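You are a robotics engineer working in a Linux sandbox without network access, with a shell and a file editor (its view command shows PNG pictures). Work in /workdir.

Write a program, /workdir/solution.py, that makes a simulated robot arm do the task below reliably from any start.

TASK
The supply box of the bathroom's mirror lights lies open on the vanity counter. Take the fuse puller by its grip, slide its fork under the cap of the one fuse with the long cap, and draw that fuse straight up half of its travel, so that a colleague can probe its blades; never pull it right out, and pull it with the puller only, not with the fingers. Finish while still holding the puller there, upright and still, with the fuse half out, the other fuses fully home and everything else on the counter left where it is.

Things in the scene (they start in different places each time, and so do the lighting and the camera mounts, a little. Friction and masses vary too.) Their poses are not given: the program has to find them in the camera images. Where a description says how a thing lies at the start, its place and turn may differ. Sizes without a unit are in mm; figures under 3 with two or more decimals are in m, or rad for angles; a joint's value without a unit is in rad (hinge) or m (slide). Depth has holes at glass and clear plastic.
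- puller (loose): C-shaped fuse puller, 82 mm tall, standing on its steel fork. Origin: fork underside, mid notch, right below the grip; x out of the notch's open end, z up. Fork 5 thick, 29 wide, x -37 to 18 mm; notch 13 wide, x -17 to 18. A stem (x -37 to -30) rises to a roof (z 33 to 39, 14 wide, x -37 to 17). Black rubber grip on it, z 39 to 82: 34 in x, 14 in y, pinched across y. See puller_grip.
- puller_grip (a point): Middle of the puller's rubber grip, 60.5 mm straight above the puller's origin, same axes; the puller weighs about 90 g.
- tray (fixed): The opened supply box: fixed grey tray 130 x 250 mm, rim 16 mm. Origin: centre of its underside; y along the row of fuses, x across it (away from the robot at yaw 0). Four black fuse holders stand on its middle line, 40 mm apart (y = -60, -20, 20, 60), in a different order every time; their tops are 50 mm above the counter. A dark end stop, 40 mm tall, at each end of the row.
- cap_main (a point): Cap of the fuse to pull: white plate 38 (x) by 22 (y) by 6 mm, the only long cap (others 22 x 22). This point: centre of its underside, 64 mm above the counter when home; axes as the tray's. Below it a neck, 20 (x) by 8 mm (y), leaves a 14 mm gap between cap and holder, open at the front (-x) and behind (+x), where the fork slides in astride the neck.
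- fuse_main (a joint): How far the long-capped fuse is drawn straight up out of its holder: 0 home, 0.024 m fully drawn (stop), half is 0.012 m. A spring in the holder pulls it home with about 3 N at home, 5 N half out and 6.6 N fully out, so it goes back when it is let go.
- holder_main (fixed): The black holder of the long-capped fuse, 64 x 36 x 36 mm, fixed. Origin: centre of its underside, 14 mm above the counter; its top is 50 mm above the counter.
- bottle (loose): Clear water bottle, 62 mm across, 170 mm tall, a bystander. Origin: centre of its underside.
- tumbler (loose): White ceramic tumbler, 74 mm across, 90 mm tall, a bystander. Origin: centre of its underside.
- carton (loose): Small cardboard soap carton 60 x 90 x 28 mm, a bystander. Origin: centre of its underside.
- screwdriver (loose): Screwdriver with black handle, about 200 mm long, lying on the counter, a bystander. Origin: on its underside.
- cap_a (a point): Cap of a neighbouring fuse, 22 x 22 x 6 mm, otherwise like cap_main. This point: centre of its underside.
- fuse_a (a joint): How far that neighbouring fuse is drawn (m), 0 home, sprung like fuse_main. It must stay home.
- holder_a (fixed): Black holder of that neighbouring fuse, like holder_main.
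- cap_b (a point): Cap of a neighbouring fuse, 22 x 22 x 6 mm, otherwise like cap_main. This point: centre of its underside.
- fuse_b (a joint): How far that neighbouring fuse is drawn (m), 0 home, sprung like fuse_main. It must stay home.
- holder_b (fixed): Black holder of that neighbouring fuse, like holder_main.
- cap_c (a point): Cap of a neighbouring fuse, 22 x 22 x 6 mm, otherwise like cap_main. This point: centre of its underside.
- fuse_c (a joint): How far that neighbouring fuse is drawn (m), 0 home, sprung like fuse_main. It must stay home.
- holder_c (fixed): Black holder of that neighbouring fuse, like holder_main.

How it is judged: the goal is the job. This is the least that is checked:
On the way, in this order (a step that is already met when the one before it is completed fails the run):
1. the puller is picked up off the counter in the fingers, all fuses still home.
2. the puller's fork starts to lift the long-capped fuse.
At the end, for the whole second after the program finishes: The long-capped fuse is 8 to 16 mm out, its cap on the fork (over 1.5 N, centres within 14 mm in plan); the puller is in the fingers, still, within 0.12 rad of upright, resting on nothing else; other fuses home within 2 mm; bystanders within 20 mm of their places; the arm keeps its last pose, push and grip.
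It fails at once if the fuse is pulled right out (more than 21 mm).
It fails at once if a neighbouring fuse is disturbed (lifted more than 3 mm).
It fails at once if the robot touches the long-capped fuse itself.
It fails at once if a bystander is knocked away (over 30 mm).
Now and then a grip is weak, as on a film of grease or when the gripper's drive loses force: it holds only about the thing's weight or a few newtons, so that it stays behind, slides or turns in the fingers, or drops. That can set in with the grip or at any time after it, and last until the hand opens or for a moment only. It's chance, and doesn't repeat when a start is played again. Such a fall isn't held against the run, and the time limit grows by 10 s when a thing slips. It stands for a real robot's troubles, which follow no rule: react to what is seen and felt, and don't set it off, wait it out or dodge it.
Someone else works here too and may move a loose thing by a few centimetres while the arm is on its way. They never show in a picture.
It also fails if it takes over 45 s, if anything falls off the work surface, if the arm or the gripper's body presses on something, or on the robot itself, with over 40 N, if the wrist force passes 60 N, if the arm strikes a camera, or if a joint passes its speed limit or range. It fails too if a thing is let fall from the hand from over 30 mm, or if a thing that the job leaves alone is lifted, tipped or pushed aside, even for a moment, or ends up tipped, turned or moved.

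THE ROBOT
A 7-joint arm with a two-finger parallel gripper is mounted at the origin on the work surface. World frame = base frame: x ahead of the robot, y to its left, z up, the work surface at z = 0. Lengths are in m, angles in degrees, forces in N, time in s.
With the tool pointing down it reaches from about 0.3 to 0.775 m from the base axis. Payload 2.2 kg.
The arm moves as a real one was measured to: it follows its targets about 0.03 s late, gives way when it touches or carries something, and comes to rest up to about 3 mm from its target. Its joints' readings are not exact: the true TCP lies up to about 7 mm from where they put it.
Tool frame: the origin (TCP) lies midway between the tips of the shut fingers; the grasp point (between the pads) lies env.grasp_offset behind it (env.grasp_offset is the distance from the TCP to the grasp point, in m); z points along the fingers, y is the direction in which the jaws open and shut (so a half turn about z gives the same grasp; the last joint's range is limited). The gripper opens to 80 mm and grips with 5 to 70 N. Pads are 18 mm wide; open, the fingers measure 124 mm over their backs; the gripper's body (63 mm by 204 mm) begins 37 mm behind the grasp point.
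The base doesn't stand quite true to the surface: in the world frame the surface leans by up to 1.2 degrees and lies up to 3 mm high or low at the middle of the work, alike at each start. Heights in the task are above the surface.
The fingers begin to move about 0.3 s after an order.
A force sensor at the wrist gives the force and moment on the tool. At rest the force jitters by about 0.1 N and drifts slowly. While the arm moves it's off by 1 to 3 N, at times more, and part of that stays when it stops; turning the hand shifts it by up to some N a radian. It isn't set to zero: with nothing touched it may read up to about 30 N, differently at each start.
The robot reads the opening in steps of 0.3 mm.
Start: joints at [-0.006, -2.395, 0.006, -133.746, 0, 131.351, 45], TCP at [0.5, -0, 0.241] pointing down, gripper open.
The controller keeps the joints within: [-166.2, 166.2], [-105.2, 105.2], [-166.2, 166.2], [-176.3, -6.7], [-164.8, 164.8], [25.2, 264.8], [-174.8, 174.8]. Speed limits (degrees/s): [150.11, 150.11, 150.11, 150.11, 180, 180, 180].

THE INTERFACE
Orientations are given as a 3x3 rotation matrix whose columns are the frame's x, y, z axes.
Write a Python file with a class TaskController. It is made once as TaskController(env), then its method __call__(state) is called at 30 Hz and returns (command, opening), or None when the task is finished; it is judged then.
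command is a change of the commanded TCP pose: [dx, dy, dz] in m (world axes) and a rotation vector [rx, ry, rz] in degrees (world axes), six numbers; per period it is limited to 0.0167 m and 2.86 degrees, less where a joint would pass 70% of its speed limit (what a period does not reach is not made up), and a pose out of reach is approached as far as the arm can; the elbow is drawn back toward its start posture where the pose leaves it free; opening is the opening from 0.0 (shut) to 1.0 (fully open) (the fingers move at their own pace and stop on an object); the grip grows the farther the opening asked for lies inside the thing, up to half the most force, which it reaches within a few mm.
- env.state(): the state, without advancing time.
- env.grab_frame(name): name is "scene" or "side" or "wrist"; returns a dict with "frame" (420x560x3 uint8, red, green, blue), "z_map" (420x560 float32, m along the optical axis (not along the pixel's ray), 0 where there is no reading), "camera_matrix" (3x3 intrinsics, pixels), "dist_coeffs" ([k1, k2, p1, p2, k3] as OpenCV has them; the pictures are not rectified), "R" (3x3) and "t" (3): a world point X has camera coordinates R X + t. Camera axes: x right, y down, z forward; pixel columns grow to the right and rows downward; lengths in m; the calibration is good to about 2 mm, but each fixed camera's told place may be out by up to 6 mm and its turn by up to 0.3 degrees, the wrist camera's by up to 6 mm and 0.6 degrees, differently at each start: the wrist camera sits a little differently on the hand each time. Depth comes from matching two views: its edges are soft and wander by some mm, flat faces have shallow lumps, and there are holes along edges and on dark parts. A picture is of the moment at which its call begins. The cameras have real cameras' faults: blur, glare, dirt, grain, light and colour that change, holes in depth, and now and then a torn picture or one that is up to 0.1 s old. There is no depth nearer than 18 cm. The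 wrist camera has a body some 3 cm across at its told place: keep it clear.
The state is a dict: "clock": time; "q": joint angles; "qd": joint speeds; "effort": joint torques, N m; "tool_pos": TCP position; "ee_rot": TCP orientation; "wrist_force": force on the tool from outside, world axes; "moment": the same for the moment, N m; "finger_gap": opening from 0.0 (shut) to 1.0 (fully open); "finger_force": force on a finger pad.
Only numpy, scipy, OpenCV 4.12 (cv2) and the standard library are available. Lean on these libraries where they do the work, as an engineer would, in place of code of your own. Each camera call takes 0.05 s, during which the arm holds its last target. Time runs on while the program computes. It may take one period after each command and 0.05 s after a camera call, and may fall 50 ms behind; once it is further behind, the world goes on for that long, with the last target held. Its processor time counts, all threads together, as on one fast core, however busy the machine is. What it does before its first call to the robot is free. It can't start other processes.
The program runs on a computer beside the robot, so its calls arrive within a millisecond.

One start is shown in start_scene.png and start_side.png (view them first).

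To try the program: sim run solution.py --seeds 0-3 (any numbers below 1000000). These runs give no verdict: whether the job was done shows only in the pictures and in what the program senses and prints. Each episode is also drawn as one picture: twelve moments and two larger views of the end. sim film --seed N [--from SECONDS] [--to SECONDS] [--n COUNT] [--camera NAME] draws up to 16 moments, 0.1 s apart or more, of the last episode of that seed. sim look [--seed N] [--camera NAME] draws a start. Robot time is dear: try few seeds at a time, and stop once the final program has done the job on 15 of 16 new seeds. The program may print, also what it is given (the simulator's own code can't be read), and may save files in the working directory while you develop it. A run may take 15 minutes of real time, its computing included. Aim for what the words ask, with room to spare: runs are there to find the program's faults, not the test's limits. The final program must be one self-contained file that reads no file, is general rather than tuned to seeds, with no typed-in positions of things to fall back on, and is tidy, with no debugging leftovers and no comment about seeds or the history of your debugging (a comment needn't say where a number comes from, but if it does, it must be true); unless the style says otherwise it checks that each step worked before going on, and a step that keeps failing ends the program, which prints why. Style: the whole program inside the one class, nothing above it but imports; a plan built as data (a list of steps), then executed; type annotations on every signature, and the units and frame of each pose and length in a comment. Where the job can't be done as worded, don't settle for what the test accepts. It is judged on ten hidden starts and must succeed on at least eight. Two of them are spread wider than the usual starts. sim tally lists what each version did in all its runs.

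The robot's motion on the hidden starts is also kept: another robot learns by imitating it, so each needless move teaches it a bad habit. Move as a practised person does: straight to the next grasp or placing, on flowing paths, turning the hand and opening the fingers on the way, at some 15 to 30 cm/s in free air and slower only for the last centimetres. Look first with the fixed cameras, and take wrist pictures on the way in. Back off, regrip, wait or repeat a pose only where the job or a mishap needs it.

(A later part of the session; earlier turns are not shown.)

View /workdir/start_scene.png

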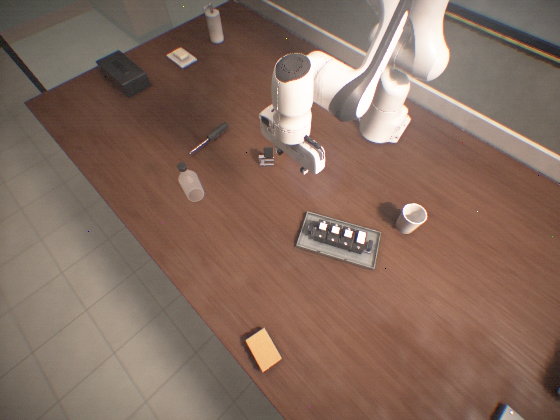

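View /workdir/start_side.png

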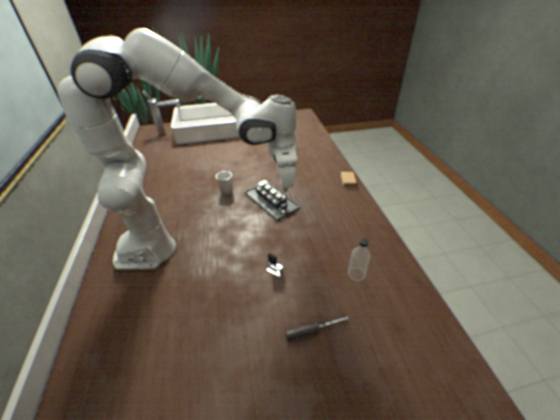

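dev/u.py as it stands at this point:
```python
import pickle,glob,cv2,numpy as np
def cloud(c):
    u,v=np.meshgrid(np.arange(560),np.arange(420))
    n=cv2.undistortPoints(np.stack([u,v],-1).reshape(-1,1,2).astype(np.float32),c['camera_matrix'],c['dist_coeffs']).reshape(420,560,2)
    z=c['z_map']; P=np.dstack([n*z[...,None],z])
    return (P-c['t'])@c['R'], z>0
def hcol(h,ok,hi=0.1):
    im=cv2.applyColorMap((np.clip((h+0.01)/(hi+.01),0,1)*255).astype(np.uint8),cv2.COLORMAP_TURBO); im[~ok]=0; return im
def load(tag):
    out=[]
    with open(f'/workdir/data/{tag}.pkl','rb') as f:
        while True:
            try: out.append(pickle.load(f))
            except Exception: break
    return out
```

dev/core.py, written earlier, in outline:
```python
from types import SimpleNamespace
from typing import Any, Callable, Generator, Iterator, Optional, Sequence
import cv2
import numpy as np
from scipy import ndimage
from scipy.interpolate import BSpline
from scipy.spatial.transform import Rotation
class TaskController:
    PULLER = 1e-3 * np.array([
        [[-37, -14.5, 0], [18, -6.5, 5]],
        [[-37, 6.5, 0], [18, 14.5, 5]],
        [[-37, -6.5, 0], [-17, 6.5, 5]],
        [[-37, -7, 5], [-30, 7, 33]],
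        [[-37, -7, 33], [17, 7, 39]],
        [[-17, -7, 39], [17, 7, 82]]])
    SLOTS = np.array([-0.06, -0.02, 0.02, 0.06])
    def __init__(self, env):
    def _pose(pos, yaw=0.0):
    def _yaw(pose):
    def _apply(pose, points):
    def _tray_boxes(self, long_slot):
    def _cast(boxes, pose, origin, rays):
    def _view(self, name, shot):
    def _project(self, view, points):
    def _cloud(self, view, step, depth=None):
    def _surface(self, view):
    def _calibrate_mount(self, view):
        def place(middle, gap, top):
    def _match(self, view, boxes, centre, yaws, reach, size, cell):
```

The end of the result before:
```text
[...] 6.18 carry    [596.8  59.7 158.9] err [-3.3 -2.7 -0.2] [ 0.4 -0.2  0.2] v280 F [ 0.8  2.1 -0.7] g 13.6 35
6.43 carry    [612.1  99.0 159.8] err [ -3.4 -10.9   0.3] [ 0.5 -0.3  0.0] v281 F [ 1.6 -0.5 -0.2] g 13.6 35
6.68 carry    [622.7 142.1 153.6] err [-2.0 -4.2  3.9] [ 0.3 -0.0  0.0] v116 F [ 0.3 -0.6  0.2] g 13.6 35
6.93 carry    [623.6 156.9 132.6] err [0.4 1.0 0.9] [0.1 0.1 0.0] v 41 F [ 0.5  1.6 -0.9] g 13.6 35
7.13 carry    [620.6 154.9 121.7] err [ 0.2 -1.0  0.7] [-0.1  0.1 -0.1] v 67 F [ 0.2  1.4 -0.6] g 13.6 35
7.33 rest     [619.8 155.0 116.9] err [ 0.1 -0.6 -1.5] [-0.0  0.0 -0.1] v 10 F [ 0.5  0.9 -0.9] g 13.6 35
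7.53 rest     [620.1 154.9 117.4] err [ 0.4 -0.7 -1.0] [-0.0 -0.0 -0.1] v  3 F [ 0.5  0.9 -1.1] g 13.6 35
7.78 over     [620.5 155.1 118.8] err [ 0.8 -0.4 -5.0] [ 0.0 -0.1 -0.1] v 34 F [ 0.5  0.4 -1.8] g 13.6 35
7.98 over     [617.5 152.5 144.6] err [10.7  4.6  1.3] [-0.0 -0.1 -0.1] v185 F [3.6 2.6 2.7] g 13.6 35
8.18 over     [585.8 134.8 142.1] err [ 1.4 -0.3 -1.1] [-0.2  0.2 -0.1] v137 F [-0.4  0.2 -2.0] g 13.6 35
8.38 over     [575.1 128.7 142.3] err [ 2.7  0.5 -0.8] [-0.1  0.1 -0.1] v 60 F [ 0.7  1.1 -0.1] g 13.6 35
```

```bash
cd /workdir; cat > dev/t2.py <<'E'
import sys,time; sys.path.insert(0,'dev')
from u import *
from core import TaskController as TC
np.set_printoptions(suppress=True,precision=1,linewidth=250)
A=[];C=[]
for f in sorted(glob.glob('data/g*.pkl')):
    d=pickle.load(open(f,'rb')); s=TC(None)
    V=[s._view(n,d[n]) for n in('scene','side')]
    for v in V: v.plane=s._surface(v)
    tr=max(s._lumps(V),key=lambda l:l.area); ty=(tr.across+np.pi/2)%np.pi-np.pi/2
    s.mount=s._calibrate_mount(s._view('wrist',d['wrist'])); v=s._view('wrist',d['wrist']); p=s._surface(v)
    px=s._project(v,np.r_[tr.xy,.05][None])[0]
    if not(130<px[0]<430 and 60<px[1]<280): continue
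    from scipy.spatial.transform import Rotation as Ro
    nrm=np.r_[-p[:2],1]; s.counter[:3,:3]=Ro.align_vectors([nrm],[[0,0,1]])[0].as_matrix(); s.counter[2,3]=p[2]
    v=s._view('wrist',d['wrist']); c=np.r_[tr.xy,0]
    for dy,re,ce in((2,.02,.002),(.4,.003,.0007)):
        Y=ty+np.radians(np.arange(-3,4)*dy); R=s._match(v,s._tray_boxes(-1),c,Y,re,.1,ce); k=R[:,1].argmax(); c=np.r_[R[k,2:],0]; ty=Y[k]
    P=s._apply(np.linalg.inv(s._pose(c,ty)),s._cloud(v,1)); A.append(P[(abs(P[:,0])<.08)&(abs(P[:,1])<.14)]); print(f)
A=np.vstack(A)*1e3
def prof(m,ax,r): print([(int(t),round(float(np.median(A[m&(abs(abs(A[:,ax])-t)<.5),2])),1)) for t in r])
prof(abs(A[:,0])<5,1,range(0,132,1)); prof(abs(abs(A[:,1])-20)<5,0,range(0,72)); prof(abs(abs(A[:,1])-96)<2,0,range(0,40)); prof(abs(abs(A[:,1])-85)<2,0,range(0,40));prof(abs(abs(A[:,1])-40)<1,0,range(0,40,2))
from scipy.stats import binned_statistic_2d as b
H=b(A[:,0],A[:,1],A[:,2]/1e3,'median',[160,280])[0]
cv2.imwrite('pics/h.png',cv2.resize(hcol(np.nan_to_num(H),np.isfinite(H),.07),None,fx=4,fy=4,interpolation=0))
E
export OPENBLAS_NUM_THREADS=1; python3 dev/t2.py
```

View /workdir/pics/h.png

```text
data/g11_5197.pkl
data/g17_17772.pkl
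data/g18_17987.pkl
data/g1_2031.pkl
data/g21_23807.pkl
data/g25_30209.pkl
data/g27_31709.pkl
data/g28_36074.pkl
data/g5_9125.pkl
data/g9_4983.pkl
[(0, 39.1), (1, 40.2), (2, 44.2), (3, 48.9), (4, 49.6), (5, 50.0), (6, 50.2), (7, 50.3), (8, 50.5), (9, 62.7), (10, 65.5), (11, 68.5), (12, 69.6), (13, 69.9), (14, 69.9), (15, 69.9), (16, 69.9), (17, 69.9), (18, 69.9), (19, 69.9), (20, 70.0), (21, 70.0), (22, 70.0), (23, 69.9), (24, 70.0), (25, 70.1), (26, 70.0), (27, 70.0), (28, 69.8), (29, 69.3), (30, 66.6), (31, 62.7), (32, 51.8), (33, 50.4), (34, 50.1), (35, 50.2), (36, 49.9), (37, 48.5), (38, 42.8), (39, 37.0), (40, 34.3), (41, 41.1), (42, 45.2), (43, 48.3), (44, 49.5), (45, 49.9), (46, 50.2), (47, 50.3), (48, 50.6), (49, 63.4), (50, 65.6), (51, 68.7), (52, 69.1), (53, 69.4), (54, 69.6), (55, 69.8), (56, 70.0), (57, 69.9), (58, 69.9), (59, 69.9), (60, 69.9), (61, 69.9), (62, 70.0), (63, 69.9), (64, 69.9), (65, 69.9), (66, 69.8), (67, 69.9), (68, 69.7), (69, 69.3), (70, 68.1), (71, 64.3), (72, 58.3), (73, 52.5), (74, 50.7), (75, 50.2), (76, 49.8), (77, 47.8), (78, 44.4), (79, 36.5), (80, 23.7), (81, 17.2), (82, 15.0), (83, 14.8), (84, 14.5), (85, 14.5), (86, 14.3), (87, 14.4), (88, 14.8), (89, 26.9), (90, 32.1), (91, 38.4), (92, 39.7), (93, 39.9), (94, 39.9), (95, 39.9), (96, 39.9), (97, 39.9), (98, 39.9), (99, 39.7), (100, 39.1), (101, 37.7), (102, 34.9), (103, 30.3), (104, 25.3), (105, 18.4), (106, 16.5), (107, 13.6), (108, 11.0), (109, 8.9), (110, 6.9), (111, 6.4), (112, 6.3), (113, 6.3), (114, 6.2), (115, 6.1), (116, 6.0), (117, 6.2), (118, 6.2), (119, 6.4), (120, 6.7), (121, 8.5), (122, 11.5), (123, 14.4), (124, 14.8), (125, 13.4), (126, 11.7), (127, 9.6), (128, 7.3), (129, 4.0), (130, 2.1), (131, 0.9)]
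[(0, 70.1), (1, 69.9), (2, 69.9), (3, 70.0), (4, 70.0), (5, 70.0), (6, 69.9), (7, 69.9), (8, 69.8), (9, 69.3), (10, 67.8), (11, 66.1), (12, 64.7), (13, 59.7), (14, 52.8), (15, 51.2), (16, 51.4), (17, 50.8), (18, 50.8), (19, 50.3), (20, 50.3), (21, 50.3), (22, 50.4), (23, 50.6), (24, 50.7), (25, 50.7), (26, 50.6), (27, 50.6), (28, 50.5), (29, 50.3), (30, 49.4), (31, 39.5), (32, 33.9), (33, 11.6), (34, 6.6), (35, 6.6), (36, 6.3), (37, 6.2), (38, 6.4), (39, 6.1), (40, 6.3), (41, 6.1), (42, 6.1), (43, 6.0), (44, 6.0), (45, 6.0), (46, 6.0), (47, 6.0), (48, 5.9), (49, 6.1), (50, 6.0), (51, 6.0), (52, 6.0), (53, 6.1), (54, 6.0), (55, 6.0), (56, 5.9), (57, 6.0), (58, 6.0), (59, 6.2), (60, 6.5), (61, 7.5), (62, 11.5), (63, 14.2), (64, 14.0), (65, 10.3), (66, 4.0), (67, 1.2), (68, 0.7), (69, 0.2), (70, 0.2), (71, 0.2)]
[(0, 40.0), (1, 39.9), (2, 39.9), (3, 39.9), (4, 39.9), (5, 40.0), (6, 39.9), (7, 40.0), (8, 40.0), (9, 39.9), (10, 40.0), (11, 39.9), (12, 39.8), (13, 39.4), (14, 33.8), (15, 25.6), (16, 18.1), (17, 13.0), (18, 10.0), (19, 7.3), (20, 6.6), (21, 6.1), (22, 6.3), (23, 6.3), (24, 6.0), (25, 6.0), (26, 6.2), (27, 6.1), (28, 6.0), (29, 6.2), (30, 6.0), (31, 6.1), (32, 6.0), (33, 5.9), (34, 5.9), (35, 6.0), (36, 5.9), (37, 6.3), (38, 6.0), (39, 6.0)]
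[(0, 14.4), (1, 14.5), (2, 14.6), (3, 14.4), (4, 14.3), (5, 14.5), (6, 14.2), (7, 14.4), (8, 14.3), (9, 14.7), (10, 14.6), (11, 14.4), (12, 14.5), (13, 14.7), (14, 14.2), (15, 14.3), (16, 13.7), (17, 12.5), (18, 9.9), (19, 7.6), (20, 7.0), (21, 6.1), (22, 6.7), (23, 6.2), (24, 6.1), (25, 6.3), (26, 6.2), (27, 6.4), (28, 6.6), (29, 6.6), (30, 6.3), (31, 6.4), (32, 6.3), (33, 6.4), (34, 6.3), (35, 6.3), (36, 6.3), (37, 6.2), (38, 6.1), (39, 6.2)]
[(0, 36.9), (2, 37.3), (4, 33.1), (6, 35.8), (8, 39.4), (10, 40.0), (12, 40.9), (14, 40.2), (16, 42.0), (18, 40.6), (20, 39.8), (22, 38.9), (24, 40.5), (26, 40.3), (28, 39.1), (30, 27.0), (32, 7.7), (34, 6.8), (36, 6.3), (38, 6.0)]
```

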